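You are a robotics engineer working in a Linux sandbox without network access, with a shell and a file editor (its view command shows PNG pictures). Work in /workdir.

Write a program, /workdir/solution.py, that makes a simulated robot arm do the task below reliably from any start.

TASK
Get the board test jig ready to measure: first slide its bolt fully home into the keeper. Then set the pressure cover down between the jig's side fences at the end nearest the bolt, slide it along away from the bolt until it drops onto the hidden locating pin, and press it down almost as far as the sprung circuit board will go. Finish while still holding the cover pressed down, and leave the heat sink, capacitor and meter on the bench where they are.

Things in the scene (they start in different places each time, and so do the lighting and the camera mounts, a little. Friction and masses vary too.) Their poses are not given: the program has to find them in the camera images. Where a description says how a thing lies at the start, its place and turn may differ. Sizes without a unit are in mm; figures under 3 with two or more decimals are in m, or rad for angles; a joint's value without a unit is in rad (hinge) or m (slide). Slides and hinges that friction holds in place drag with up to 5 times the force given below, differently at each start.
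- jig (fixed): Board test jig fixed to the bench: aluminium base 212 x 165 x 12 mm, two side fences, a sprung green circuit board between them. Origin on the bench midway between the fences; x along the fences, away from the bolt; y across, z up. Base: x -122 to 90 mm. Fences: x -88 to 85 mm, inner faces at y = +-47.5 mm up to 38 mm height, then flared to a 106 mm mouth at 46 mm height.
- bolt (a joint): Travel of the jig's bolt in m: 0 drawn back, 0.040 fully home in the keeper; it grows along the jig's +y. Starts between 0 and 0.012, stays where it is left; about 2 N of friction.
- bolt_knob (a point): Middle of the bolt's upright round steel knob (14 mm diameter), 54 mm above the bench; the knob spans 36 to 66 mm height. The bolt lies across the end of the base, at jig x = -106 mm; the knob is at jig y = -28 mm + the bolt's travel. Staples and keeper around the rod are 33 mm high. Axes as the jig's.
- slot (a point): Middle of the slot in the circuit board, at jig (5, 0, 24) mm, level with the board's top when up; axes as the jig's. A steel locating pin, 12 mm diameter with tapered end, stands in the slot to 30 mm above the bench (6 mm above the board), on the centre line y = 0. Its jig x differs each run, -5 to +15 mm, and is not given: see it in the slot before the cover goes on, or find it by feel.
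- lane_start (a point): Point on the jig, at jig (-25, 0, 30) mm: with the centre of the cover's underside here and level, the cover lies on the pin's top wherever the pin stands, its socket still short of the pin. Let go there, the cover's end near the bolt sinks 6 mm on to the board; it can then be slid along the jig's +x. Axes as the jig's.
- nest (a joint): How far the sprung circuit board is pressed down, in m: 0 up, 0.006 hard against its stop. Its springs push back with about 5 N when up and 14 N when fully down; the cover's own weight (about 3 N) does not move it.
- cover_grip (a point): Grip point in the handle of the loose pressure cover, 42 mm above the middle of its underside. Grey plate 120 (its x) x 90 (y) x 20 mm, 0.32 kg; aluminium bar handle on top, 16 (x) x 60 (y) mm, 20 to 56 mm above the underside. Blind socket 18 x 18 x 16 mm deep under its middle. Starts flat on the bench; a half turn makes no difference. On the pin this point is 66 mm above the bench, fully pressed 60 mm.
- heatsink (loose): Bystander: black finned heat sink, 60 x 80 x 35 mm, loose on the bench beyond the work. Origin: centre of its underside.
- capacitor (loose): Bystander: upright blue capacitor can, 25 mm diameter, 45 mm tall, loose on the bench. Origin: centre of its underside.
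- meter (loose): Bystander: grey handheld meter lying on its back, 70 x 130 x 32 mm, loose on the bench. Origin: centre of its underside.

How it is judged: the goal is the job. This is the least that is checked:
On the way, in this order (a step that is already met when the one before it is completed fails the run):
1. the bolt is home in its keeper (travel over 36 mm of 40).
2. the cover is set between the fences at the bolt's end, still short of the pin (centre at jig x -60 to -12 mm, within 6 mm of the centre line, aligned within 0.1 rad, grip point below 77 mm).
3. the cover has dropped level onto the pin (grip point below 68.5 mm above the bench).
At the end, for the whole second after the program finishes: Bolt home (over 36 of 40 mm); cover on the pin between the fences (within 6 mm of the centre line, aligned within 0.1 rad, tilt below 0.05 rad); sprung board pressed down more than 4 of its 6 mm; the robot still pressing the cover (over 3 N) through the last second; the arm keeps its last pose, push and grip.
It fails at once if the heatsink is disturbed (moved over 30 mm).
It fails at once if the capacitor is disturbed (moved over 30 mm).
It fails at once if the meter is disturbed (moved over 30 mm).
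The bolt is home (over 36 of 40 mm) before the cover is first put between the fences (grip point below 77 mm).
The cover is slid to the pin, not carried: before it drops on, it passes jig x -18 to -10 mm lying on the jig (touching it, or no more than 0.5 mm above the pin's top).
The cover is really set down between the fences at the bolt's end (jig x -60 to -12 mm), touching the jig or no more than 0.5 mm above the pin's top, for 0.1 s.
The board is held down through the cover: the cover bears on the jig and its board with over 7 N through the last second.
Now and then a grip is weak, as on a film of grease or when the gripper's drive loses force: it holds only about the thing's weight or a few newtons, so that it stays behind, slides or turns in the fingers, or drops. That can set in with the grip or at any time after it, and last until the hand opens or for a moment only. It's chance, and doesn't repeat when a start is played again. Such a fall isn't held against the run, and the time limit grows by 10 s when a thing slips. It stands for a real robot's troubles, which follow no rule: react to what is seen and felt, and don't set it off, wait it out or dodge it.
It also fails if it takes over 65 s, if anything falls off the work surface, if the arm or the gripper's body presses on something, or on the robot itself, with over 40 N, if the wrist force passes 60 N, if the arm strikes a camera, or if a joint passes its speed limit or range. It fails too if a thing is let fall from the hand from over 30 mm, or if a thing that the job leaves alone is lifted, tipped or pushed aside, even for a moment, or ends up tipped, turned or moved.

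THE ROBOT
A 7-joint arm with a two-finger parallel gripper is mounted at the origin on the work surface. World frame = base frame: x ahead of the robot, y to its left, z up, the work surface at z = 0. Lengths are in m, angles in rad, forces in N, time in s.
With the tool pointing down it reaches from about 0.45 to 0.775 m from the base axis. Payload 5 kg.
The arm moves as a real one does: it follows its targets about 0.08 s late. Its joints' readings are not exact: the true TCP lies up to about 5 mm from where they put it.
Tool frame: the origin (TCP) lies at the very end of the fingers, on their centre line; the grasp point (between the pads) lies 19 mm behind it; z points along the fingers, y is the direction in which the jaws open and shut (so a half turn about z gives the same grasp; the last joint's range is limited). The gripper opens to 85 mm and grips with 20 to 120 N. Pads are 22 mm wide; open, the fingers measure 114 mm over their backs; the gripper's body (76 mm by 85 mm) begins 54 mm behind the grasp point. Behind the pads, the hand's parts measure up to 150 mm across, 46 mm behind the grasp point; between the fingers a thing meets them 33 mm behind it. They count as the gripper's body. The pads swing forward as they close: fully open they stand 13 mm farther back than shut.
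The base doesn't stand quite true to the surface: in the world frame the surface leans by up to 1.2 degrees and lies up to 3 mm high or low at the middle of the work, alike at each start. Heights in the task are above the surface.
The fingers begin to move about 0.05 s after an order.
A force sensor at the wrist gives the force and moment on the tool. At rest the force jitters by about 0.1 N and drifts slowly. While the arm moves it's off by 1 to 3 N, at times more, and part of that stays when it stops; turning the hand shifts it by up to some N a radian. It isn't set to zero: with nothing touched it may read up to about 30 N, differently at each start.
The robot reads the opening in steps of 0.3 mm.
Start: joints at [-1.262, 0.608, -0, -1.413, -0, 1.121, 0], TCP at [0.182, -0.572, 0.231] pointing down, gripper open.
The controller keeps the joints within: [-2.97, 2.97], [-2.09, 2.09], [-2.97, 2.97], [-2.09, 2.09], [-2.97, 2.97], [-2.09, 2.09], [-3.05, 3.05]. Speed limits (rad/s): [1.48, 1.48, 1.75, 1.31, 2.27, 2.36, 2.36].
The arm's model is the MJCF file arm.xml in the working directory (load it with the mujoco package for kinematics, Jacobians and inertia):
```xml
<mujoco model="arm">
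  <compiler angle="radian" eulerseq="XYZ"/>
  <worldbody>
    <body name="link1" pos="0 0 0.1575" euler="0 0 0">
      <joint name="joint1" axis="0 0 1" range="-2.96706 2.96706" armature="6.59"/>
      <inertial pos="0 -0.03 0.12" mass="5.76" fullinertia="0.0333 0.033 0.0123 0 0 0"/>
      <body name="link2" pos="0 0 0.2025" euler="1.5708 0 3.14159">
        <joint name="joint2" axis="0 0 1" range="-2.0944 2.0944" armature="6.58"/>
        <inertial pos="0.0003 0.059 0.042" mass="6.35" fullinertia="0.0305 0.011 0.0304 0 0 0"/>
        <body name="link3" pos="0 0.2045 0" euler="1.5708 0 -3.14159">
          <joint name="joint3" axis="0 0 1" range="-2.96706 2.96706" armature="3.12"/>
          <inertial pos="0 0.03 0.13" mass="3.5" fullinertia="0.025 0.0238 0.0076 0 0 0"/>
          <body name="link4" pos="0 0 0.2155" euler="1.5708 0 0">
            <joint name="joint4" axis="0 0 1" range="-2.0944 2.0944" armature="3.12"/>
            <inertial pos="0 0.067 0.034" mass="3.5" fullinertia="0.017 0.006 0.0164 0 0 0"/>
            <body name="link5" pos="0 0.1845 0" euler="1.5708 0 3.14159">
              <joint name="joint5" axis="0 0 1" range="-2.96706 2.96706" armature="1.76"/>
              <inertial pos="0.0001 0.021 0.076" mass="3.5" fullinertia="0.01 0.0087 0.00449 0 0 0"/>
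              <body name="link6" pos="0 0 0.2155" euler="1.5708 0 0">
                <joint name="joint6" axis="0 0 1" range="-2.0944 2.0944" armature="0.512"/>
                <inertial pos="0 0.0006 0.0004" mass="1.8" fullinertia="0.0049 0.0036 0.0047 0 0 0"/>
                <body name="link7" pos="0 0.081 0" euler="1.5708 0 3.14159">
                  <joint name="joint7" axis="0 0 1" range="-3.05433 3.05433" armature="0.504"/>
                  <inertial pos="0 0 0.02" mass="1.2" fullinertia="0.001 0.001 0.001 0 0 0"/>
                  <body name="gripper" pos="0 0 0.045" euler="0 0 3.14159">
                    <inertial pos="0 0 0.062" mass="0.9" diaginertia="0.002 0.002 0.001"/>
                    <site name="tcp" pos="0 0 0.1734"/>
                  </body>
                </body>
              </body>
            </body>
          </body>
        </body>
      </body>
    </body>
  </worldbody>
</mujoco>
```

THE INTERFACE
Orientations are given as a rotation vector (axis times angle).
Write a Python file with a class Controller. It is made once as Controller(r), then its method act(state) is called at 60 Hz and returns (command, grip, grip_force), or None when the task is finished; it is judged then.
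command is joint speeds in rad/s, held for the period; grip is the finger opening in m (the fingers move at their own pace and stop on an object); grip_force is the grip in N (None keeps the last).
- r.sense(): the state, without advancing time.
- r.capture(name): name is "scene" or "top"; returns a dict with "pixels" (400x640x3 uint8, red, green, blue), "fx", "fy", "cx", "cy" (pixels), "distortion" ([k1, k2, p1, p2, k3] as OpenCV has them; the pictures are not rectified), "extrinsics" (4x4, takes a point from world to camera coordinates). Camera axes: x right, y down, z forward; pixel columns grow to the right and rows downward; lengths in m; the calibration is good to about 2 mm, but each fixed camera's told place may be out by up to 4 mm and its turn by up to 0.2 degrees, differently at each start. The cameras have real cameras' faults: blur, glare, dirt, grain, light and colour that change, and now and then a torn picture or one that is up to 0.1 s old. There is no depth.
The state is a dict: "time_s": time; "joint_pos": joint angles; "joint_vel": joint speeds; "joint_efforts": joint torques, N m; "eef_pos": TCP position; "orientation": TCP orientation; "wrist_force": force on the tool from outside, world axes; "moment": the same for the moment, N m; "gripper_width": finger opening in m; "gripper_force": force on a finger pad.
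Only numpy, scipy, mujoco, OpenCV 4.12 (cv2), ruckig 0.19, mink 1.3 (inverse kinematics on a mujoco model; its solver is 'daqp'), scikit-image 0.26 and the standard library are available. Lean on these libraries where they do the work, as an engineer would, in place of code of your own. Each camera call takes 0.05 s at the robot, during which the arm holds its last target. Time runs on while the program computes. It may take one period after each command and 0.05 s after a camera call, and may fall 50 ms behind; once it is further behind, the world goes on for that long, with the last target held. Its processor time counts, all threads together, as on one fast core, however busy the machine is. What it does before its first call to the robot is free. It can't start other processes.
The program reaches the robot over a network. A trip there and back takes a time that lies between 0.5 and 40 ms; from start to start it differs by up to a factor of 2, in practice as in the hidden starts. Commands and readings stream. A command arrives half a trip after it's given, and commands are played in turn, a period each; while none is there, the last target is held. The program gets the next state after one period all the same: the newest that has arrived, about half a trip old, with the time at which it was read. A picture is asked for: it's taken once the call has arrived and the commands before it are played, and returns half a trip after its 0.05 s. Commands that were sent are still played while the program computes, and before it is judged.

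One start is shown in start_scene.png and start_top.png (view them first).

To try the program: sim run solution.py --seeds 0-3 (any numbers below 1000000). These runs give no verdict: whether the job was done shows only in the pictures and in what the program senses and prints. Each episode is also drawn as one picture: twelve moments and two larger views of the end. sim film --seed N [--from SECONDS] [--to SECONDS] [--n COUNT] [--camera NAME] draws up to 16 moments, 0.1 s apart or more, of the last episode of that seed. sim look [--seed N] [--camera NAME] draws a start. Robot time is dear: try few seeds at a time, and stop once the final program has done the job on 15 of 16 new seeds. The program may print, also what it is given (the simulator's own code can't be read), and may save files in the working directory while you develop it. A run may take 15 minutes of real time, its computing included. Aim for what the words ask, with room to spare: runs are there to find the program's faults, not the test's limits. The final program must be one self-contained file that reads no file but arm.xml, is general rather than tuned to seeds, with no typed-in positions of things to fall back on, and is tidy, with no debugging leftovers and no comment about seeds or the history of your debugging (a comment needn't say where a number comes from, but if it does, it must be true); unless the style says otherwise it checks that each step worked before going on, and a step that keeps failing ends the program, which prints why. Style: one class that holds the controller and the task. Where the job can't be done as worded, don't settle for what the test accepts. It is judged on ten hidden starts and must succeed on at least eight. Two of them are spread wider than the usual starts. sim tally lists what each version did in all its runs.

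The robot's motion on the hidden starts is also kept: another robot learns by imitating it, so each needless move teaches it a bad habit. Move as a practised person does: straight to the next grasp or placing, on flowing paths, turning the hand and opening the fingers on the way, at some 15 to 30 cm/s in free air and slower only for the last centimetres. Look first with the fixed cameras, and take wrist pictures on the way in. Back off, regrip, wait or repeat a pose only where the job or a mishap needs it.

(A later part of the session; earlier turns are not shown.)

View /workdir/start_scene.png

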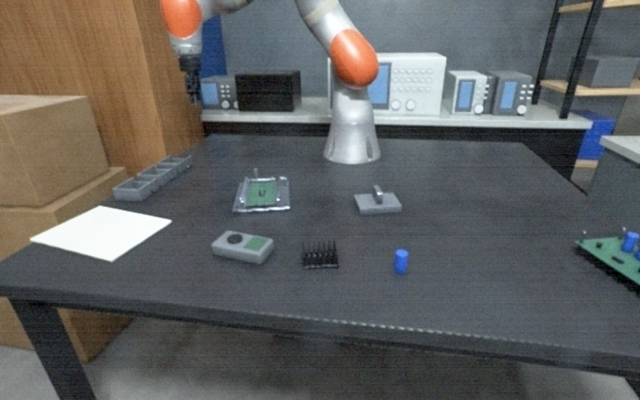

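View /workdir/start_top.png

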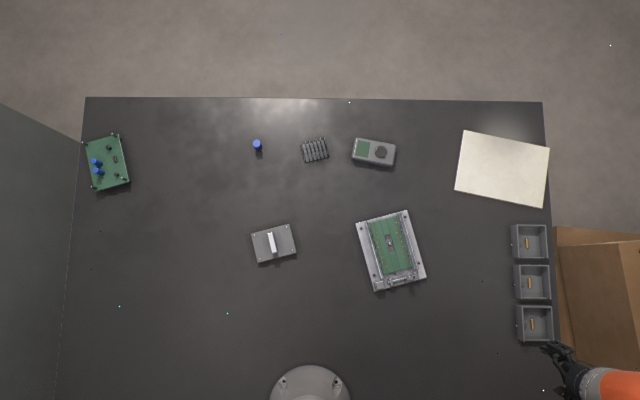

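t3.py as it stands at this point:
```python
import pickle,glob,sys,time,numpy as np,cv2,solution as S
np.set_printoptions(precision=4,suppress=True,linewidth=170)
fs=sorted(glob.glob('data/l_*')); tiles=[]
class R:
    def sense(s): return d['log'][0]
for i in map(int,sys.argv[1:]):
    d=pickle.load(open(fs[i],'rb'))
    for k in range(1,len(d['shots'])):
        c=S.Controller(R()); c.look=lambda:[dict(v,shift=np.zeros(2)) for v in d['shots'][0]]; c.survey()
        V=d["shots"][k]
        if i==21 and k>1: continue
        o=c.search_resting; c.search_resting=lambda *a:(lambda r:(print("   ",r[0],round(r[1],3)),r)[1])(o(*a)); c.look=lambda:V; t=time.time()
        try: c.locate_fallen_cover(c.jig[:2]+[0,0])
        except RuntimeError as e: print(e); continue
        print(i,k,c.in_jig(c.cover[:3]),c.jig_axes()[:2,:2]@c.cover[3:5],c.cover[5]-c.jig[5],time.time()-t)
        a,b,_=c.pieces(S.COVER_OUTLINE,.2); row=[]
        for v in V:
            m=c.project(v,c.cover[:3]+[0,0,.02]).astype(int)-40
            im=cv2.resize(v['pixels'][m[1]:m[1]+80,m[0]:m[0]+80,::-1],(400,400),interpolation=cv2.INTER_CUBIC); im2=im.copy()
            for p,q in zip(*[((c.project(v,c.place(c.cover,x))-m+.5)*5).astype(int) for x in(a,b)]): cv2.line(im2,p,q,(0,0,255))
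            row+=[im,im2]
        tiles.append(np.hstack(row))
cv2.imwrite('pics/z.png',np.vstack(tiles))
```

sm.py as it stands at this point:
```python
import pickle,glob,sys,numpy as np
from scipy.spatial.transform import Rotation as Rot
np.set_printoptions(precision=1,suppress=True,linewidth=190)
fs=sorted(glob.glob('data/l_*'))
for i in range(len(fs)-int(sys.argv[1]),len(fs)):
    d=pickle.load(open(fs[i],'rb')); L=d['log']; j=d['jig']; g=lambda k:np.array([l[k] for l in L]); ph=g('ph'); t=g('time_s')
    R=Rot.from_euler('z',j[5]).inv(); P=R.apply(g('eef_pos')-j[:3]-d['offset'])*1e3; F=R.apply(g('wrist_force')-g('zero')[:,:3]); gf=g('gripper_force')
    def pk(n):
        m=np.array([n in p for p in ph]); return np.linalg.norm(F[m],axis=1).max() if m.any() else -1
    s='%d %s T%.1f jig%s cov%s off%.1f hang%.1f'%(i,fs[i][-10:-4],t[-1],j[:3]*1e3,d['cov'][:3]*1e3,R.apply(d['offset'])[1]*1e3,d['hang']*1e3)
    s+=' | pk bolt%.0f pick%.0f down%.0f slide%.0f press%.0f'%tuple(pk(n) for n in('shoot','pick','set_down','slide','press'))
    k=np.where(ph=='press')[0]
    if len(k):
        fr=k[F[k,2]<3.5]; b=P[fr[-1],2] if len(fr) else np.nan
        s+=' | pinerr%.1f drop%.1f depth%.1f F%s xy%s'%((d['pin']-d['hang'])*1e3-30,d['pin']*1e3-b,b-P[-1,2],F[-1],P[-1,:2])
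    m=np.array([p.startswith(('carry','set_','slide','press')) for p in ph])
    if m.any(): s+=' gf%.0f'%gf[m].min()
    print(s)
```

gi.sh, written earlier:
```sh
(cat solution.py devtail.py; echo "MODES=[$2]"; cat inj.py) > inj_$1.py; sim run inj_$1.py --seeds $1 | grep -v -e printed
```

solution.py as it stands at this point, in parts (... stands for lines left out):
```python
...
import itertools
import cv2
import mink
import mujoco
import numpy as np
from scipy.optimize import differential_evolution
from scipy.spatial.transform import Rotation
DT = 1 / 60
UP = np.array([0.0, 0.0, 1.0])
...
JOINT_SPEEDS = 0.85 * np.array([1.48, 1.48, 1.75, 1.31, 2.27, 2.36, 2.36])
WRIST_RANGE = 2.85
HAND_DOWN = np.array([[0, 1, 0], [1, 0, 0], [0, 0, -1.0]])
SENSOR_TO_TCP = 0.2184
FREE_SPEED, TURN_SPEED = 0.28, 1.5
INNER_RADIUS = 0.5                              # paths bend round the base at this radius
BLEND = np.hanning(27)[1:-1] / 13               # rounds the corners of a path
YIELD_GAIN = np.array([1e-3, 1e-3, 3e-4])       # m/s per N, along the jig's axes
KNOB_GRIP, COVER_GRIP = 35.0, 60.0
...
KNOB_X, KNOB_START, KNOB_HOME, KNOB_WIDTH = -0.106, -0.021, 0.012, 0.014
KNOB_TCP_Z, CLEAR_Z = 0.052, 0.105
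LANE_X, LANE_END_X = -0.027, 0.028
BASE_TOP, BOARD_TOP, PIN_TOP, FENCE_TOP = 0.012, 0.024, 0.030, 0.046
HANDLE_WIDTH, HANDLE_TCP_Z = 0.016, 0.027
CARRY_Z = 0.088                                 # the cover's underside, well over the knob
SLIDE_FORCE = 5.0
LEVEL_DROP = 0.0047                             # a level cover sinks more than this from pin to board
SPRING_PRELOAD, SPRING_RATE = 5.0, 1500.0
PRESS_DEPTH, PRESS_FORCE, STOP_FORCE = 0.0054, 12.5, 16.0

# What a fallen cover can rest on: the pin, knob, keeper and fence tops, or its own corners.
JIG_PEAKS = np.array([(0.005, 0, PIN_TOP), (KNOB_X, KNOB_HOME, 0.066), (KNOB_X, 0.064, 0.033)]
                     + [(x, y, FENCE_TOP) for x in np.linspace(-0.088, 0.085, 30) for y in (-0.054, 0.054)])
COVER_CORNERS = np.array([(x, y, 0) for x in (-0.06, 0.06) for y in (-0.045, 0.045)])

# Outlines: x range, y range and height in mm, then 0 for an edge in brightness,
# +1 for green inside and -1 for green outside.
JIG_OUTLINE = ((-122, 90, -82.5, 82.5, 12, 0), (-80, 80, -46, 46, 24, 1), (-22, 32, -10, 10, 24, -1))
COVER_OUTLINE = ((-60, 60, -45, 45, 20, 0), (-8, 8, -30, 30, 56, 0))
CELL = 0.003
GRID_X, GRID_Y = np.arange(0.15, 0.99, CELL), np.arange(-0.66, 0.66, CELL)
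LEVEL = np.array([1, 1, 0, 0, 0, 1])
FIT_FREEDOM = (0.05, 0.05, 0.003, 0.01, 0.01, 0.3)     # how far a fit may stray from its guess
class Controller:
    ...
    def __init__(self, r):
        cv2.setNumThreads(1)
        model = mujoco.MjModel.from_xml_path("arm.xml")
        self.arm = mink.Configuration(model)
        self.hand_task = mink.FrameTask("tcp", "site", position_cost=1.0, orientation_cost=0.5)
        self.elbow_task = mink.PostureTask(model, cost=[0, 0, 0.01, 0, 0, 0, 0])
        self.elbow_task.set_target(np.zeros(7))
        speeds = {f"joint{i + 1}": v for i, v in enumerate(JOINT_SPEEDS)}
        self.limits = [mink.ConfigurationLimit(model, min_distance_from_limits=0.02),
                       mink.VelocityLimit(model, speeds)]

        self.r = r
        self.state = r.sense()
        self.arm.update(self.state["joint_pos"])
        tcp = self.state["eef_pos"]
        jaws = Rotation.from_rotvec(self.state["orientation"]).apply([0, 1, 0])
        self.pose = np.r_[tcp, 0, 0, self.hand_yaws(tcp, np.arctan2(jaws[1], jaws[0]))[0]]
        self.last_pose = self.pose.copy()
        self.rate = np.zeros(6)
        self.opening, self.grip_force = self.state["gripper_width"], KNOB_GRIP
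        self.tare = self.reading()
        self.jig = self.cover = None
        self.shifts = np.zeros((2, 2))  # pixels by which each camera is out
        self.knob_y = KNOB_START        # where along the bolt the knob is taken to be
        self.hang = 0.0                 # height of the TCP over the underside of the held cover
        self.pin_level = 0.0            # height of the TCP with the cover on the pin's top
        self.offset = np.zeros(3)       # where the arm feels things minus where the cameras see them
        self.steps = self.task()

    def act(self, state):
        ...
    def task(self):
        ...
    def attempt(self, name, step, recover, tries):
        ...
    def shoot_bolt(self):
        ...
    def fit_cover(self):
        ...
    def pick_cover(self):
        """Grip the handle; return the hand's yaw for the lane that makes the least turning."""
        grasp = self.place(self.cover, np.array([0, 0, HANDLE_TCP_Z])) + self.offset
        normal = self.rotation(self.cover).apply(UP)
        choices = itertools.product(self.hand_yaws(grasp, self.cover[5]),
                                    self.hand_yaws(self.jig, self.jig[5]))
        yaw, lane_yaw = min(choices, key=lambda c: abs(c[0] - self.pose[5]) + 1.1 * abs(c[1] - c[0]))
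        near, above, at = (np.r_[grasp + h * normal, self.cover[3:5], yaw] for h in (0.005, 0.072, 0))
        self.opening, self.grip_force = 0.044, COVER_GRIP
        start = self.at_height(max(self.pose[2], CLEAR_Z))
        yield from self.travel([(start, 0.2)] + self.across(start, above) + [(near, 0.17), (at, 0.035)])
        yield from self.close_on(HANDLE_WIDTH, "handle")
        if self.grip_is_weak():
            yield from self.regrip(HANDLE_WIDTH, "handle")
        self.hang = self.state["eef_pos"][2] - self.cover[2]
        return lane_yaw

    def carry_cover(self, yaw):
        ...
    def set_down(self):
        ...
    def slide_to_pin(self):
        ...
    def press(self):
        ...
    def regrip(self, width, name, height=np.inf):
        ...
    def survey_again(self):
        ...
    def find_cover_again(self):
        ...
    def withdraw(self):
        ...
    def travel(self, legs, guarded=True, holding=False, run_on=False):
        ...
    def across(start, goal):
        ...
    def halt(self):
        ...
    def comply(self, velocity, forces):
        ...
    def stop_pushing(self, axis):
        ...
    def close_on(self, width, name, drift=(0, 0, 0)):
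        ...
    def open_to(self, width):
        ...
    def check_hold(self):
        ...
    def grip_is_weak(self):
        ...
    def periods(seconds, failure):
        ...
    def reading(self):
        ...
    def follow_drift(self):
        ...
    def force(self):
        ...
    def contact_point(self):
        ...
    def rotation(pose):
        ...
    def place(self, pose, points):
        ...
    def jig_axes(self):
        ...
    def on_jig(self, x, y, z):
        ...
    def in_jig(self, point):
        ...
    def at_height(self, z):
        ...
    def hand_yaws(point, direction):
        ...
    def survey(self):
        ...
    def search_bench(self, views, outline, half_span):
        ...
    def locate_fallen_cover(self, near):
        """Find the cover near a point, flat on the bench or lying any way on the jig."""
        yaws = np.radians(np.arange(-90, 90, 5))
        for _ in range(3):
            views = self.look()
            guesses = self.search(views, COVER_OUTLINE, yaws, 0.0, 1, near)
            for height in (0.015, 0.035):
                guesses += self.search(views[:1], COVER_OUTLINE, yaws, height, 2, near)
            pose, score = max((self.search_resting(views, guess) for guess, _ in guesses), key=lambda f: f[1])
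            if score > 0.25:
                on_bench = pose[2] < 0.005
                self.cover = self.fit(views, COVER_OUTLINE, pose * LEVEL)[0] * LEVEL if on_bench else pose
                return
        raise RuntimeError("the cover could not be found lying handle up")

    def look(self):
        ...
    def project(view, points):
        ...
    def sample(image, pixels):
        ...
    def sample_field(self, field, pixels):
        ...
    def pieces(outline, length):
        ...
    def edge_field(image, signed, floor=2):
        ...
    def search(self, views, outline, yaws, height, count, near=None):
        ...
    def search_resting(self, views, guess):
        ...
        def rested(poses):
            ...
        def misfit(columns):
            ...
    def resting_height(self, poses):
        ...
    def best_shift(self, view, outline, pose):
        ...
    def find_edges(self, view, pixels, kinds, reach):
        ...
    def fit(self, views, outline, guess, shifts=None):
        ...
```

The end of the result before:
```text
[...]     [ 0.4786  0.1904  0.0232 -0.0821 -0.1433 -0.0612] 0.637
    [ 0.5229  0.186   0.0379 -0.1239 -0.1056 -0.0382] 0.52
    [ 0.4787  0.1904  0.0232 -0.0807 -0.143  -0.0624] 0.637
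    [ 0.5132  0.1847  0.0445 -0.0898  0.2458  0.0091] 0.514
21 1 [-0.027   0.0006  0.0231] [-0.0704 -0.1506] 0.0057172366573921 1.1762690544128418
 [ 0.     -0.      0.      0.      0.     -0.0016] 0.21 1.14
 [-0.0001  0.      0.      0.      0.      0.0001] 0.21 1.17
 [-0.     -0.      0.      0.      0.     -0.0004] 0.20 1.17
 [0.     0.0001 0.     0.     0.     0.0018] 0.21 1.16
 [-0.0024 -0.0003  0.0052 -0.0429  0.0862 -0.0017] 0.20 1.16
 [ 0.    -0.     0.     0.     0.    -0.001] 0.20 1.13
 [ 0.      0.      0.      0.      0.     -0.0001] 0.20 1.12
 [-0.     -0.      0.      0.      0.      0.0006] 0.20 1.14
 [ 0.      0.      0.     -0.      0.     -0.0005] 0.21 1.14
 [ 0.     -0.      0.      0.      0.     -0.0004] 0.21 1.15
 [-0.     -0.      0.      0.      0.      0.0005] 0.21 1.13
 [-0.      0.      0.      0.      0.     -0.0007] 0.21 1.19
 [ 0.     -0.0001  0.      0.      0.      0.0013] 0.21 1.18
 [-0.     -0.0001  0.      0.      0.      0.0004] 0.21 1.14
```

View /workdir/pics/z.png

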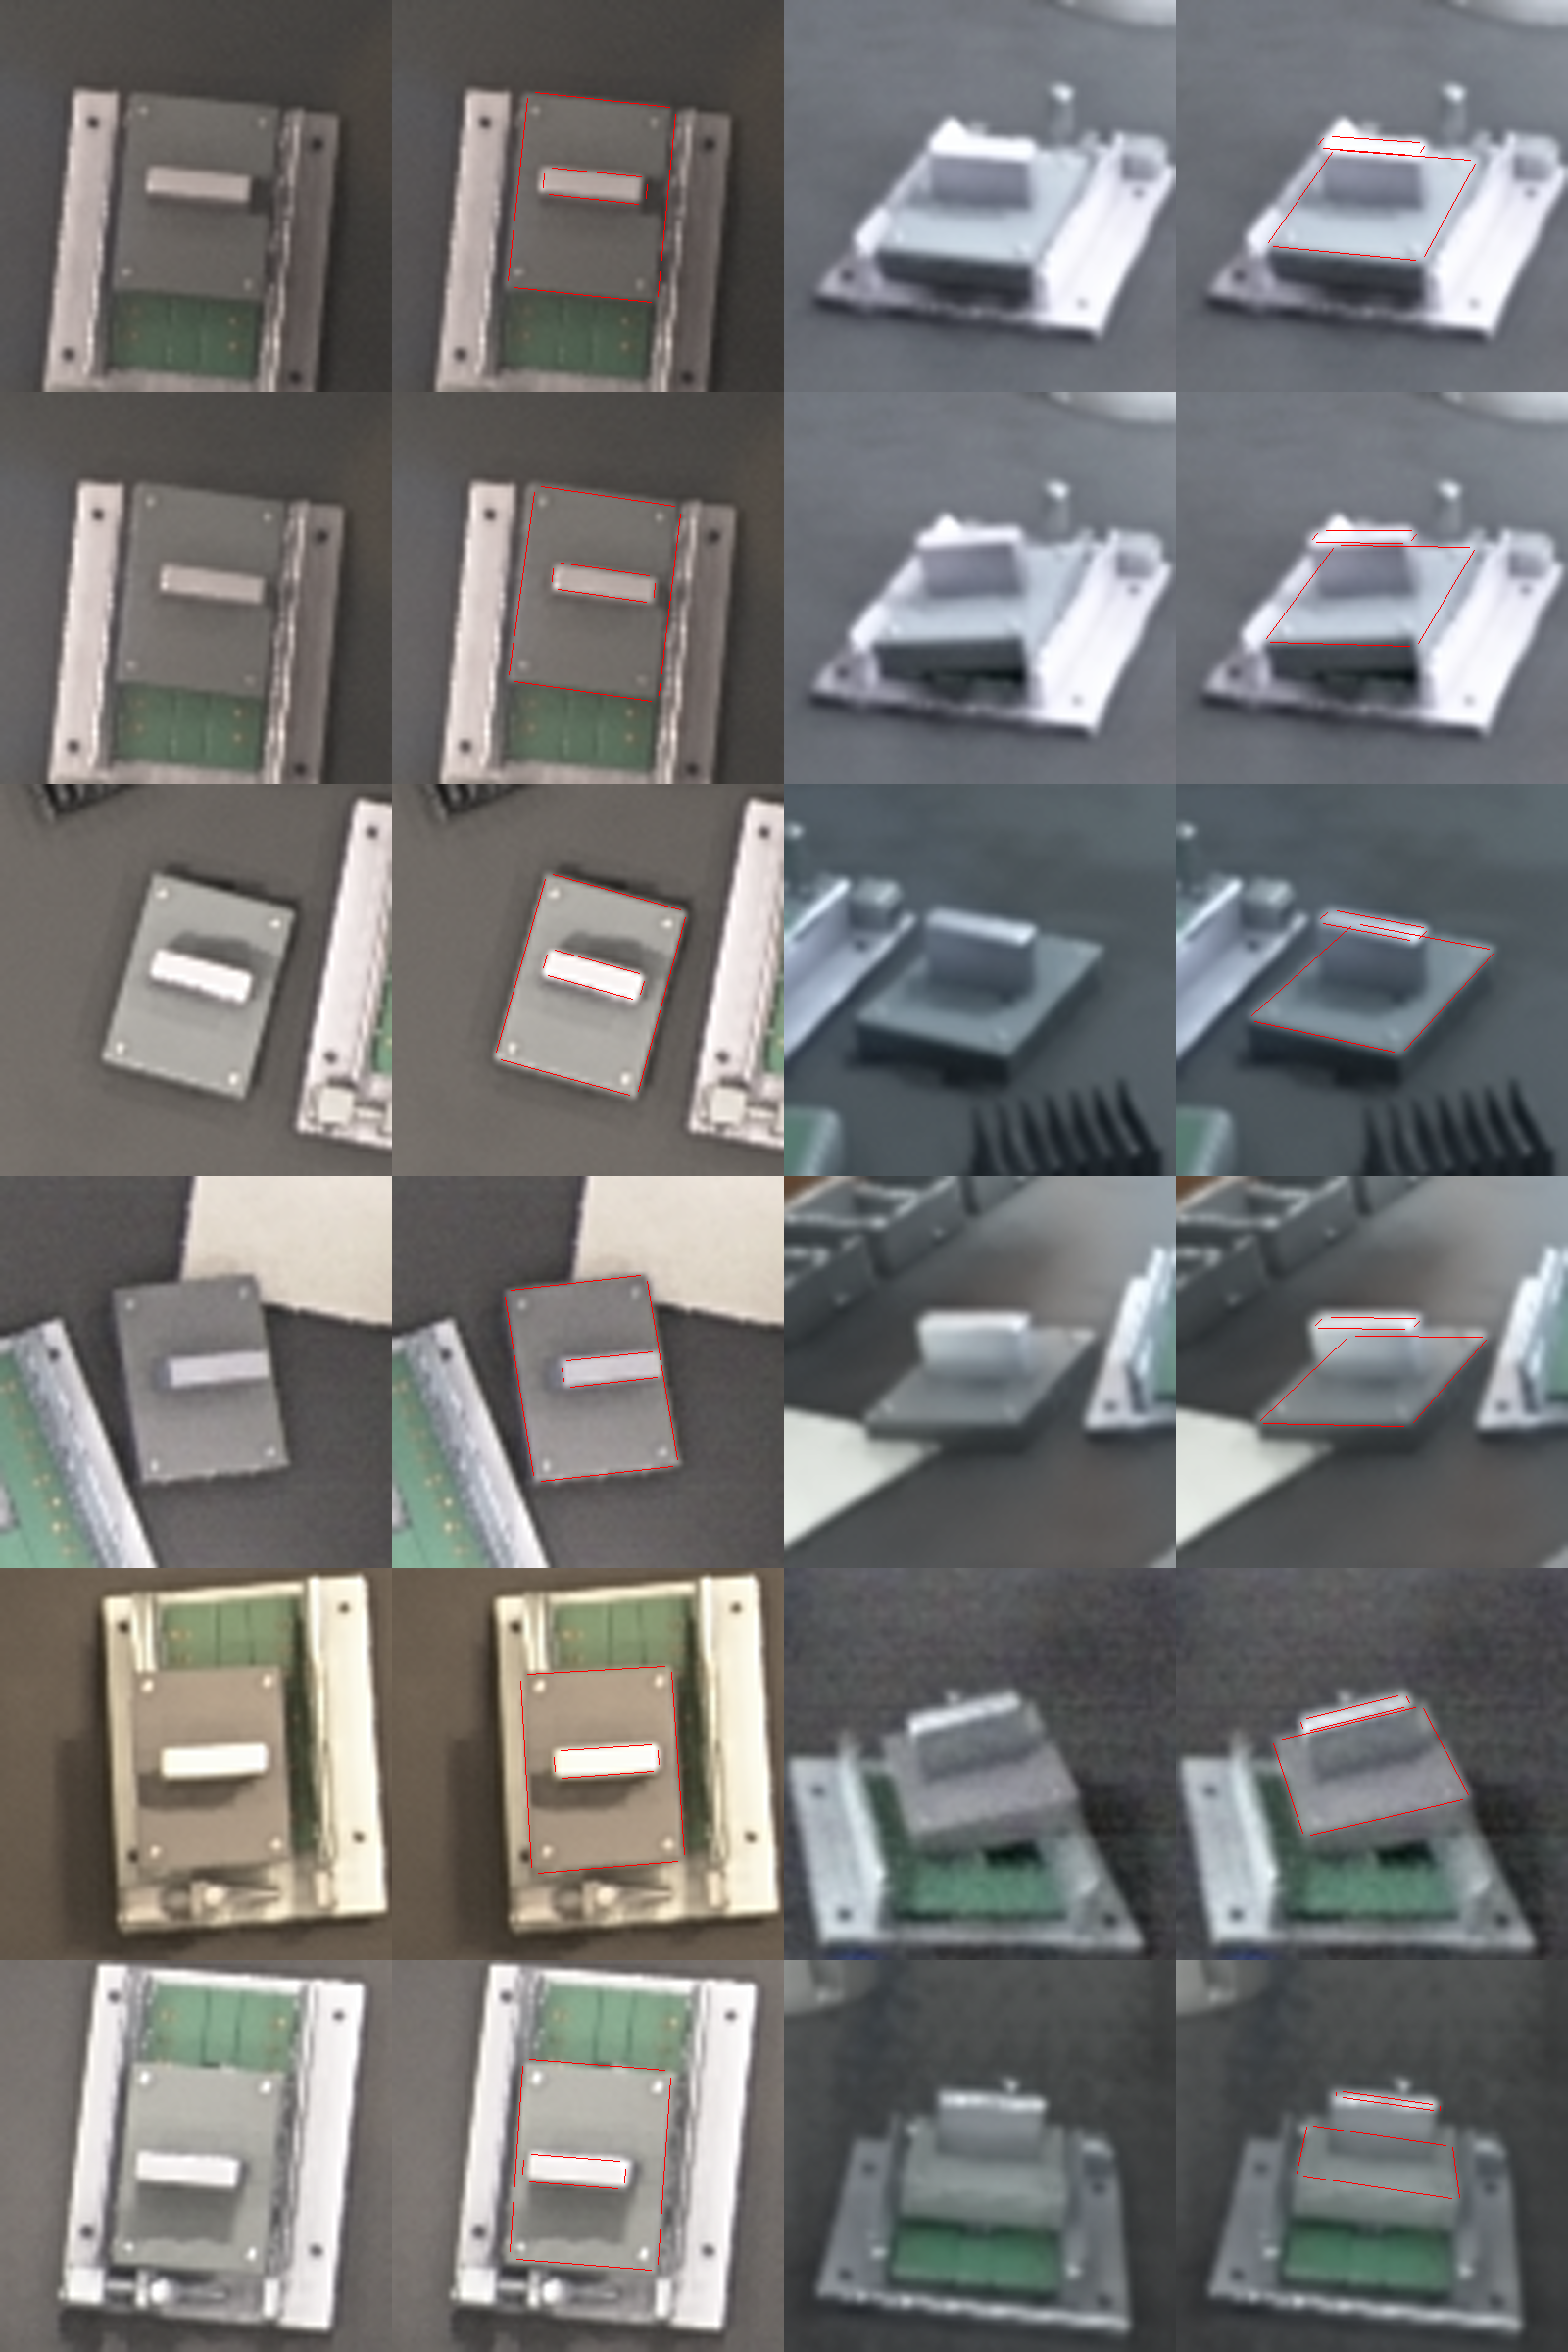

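```bash
cd /workdir; cp edh.py ed.py; cat >> ed.py <<'E'
between("# What a fallen cover","COVER_CORNERS =",'''# What a fallen cover can rest on: the jig's pin, knob, keeper and edges, or its own corners.
JIG_PEAKS = np.array([(0.005, 0, PIN_TOP), (KNOB_X, KNOB_HOME, 0.066), (KNOB_X, 0.064, 0.033)]
                     + [(x, y, FENCE_TOP) for x in np.linspace(-0.088, 0.085, 30) for y in (-0.054, 0.054)]
                     + [(x, y, BOARD_TOP) for x in (-0.08, 0.08) for y in (-0.04, 0, 0.04)]
                     + [(x, y, BASE_TOP) for x in (-0.122, 0.09) for y in (-0.082, 0.082)])
''')
between("                on_bench = pose[2]","                return\n",'''                if self.resting_height(pose[None] * LEVEL)[0] < 0.001:
                    pose = self.fit(views, COVER_OUTLINE, pose * LEVEL)[0] * LEVEL
                elif np.hypot(*pose[3:5]) < 0.12:       # too slight a tilt to be sure of
                    pose[3:5] = 0
                self.cover, self.cover_fell = pose, True
''')
rep("        self.shifts = np.zeros","        self.cover_fell = False\n        self.shifts = np.zeros")
between("        near, above, at = (np.r_[grasp",'        yield from self.close_on(HANDLE_WIDTH, "handle")','''        margin = 0.012 if self.cover_fell else 0.0
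        above, near, at = (np.r_[grasp + h * normal, self.cover[3:5], yaw]
                           for h in (0.072, margin + 0.005, margin))
        self.opening, self.grip_force = 0.044, COVER_GRIP
        start = self.at_height(max(self.pose[2], CLEAR_Z))
        yield from self.travel([(start, 0.2)] + self.across(start, above) + [(near, 0.17), (at, 0.035)])
        while normal @ (self.pose[:3] - grasp) > 0.0003:    # a fallen cover's height is less sure
            self.pose[:3] -= 0.014 * DT * normal
            yield
            if self.force()[2] > 4:
                self.stop_pushing(normal)
                yield from self.travel([(self.pose + np.r_[0.005 * normal, 0, 0, 0], 0.05)], guarded=False)
                break
''')
open('solution.py','w').write(s)
E
python ed.py; python t3.py 16 20 21 | grep -v '^   '
(sh gi.sh 36 "('drop',(0.07,0.004))" > o1 & sh gi.sh 37 "('drop',(0.1,0.03))" >o2 &  sh gi.sh 38 "('knobmiss',0)" >o3 & sh gi.sh 39 "('lean',(-.06,.03,.7))" >o4 ; wait); cat o1 o2 o3 o4;  python sm.py 4; python t3.py 22 23 24 25| grep -v '^   '
```

View /workdir/pics/z.png

```text
16 1 [ 0.0218 -0.0058  0.0346] [-0.1499  0.1744] -0.05710509476421961 1.1474010944366455
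16 2 [0.0228 0.0019 0.0334] [0. 0.] -0.008527200033625351 1.137892484664917
20 1 [-0.0283  0.0178  0.0355] [0.2766 0.0197] 0.009106036028566647 1.1798827648162842
21 1 [-0.0277  0.001   0.0258] [0. 0.] -0.0003469727905918152 1.2897498607635498
seed 36: ran (24.62 s, 1.35 s of it while the program computed)
  peaks (forces smoothed over 0.04 s; joint_speed as a share of its limit): {'wrist_N': 25.3, 'joint_speed': 0.58}
    MODE ('drop', (0.07, 0.004))
    cover [ 0.484  -0.1739 -0.     -0.      0.     -0.9873] in jig [ 0.0032 -0.3658  0.    ]
    11.0 s, cover: the cover slipped out of the grip
    cover [ 0.4779  0.1909  0.0258  0.      0.     -0.0668] in jig [-0.0277 -0.0023  0.0258]
    21.9 s: the grip on the handle is weak or askew, taking it afresh
    Done: bolt home, cover on the pin and held pressed down.
    data/l_1799214216570891094.pkl
seed 36 drawn, picture: /workdir/pics/film_39_36.png
1 run
seed 37: ran (35.2 s, 2.53 s of it while the program computed)
  peaks (forces smoothed over 0.04 s; joint_speed as a share of its limit): {'wrist_N': 19.24, 'joint_speed': 0.49}
    MODE ('drop', (0.1, 0.03))
    cover [ 0.6708  0.0946 -0.     -0.      0.     -1.4607] in jig [0.071  0.2895 0.    ]
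    8.9 s, cover: the cover slipped out of the grip
    cover [ 0.6098 -0.1992  0.0275  0.      0.      0.1368] in jig [-0.0301  0.007   0.0275]
    21.5 s, cover: the cover slid past the pin
    cover [ 0.6701 -0.2     0.0295 -0.1539 -0.0269  0.1191] in jig [ 0.0295 -0.0022  0.0295]
    Done: bolt home, cover on the pin and held pressed down.
    data/l_1799214219365584668.pkl
seed 37 drawn, picture: /workdir/pics/film_38_37.png
1 run
seed 38: ran (22.38 s, 0.36 s of it while the program computed)
  peaks (forces smoothed over 0.04 s; joint_speed as a share of its limit): {'wrist_N': 12.11, 'joint_speed': 0.65}
    MODE ('knobmiss', 0)
    4.6 s, bolt: the fingers shut to 0 mm, missing the knob
    MODE ('knobmiss', 0)
    cover [ 0.562  -0.2691  0.     -0.      0.     -1.4902] in jig [-0.1264 -0.3986  0.    ]
    Done: bolt home, cover on the pin and held pressed down.
    data/l_1799214220355385929.pkl
seed 38 drawn, picture: /workdir/pics/film_40_38.png
1 run
seed 39: ran (24.84 s, 1.44 s of it while the program computed)
  peaks (forces smoothed over 0.04 s; joint_speed as a share of its limit): {'wrist_N': 18.53, 'joint_speed': 0.62}
    MODE ('lean', (-0.06, 0.03, 0.7))
    cover [ 0.4973  0.1469 -0.      0.      0.      0.3925] in jig [-0.0931  0.3386  0.    ]
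    9.2 s, cover: injected
    cover [ 0.4778 -0.1636  0.0582 -0.0665  0.2405  0.5881] in jig [-0.0719  0.0281  0.0582]
    22.2 s: the grip on the handle is weak or askew, taking it afresh
    Done: bolt home, cover on the pin and held pressed down.
    data/l_1799214219621064123.pkl
seed 39 drawn, picture: /workdir/pics/film_37_39.png
1 run
22 891094 T23.3 jig[505.5 188.   -0. ] cov[477.9 190.9  25.8] off3.3 hang27.9 | pk bolt22 pick40 down17 slide7 press13 | pinerr-3.2 drop4.2 depth6.8 F[ 0.2 -0.5 13.2] xy[-1.1  0. ] gf0
23 584668 T33.9 jig[ 640.3 -199.9   -0. ] cov[ 670.1 -200.    29.5] off-2.0 hang26.9 | pk bolt14 pick35 down14 slide6 press13 | pinerr-0.9 drop6.0 depth5.6 F[-0.6  0.5 13. ] xy[-5.  -0.1] gf0
24 064123 T23.5 jig[ 545.4 -201.2    0. ] cov[ 477.8 -163.6   58.2] off0.2 hang26.6 | pk bolt23 pick18 down17 slide6 press13 | pinerr1.7 drop4.5 depth7.4 F[-0.7 -0.1 12.8] xy[10.4  2.3] gf0
25 385929 T21.1 jig[652.1 134.7  -0. ] cov[ 562.  -269.1    0. ] off4.7 hang27.2 | pk bolt16 pick9 down15 slide6 press13 | pinerr-2.7 drop5.8 depth5.3 F[-0.7 -0.4 12.6] xy[ 3.8 -0. ] gf59
22 1 [-0.0277  0.001   0.0258] [0. 0.] 0.0014736344482170899 1.105600118637085
23 1 [-0.0301  0.005   0.0275] [0. 0.] -0.0021932784606071287 1.1126594543457031
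23 2 [ 0.0295 -0.0042  0.0295] [-0.1562 -0.0053] -0.01990793744584332 1.1161179542541504
24 1 [-0.0719  0.0284  0.0582] [-0.0974  0.2298] 0.7192374780482197 1.1357994079589844
25 1 [-0.0273 -0.0006  0.0519] [ 0.0894 -0.4528] -0.04404665335990182 1.1391825675964355
```

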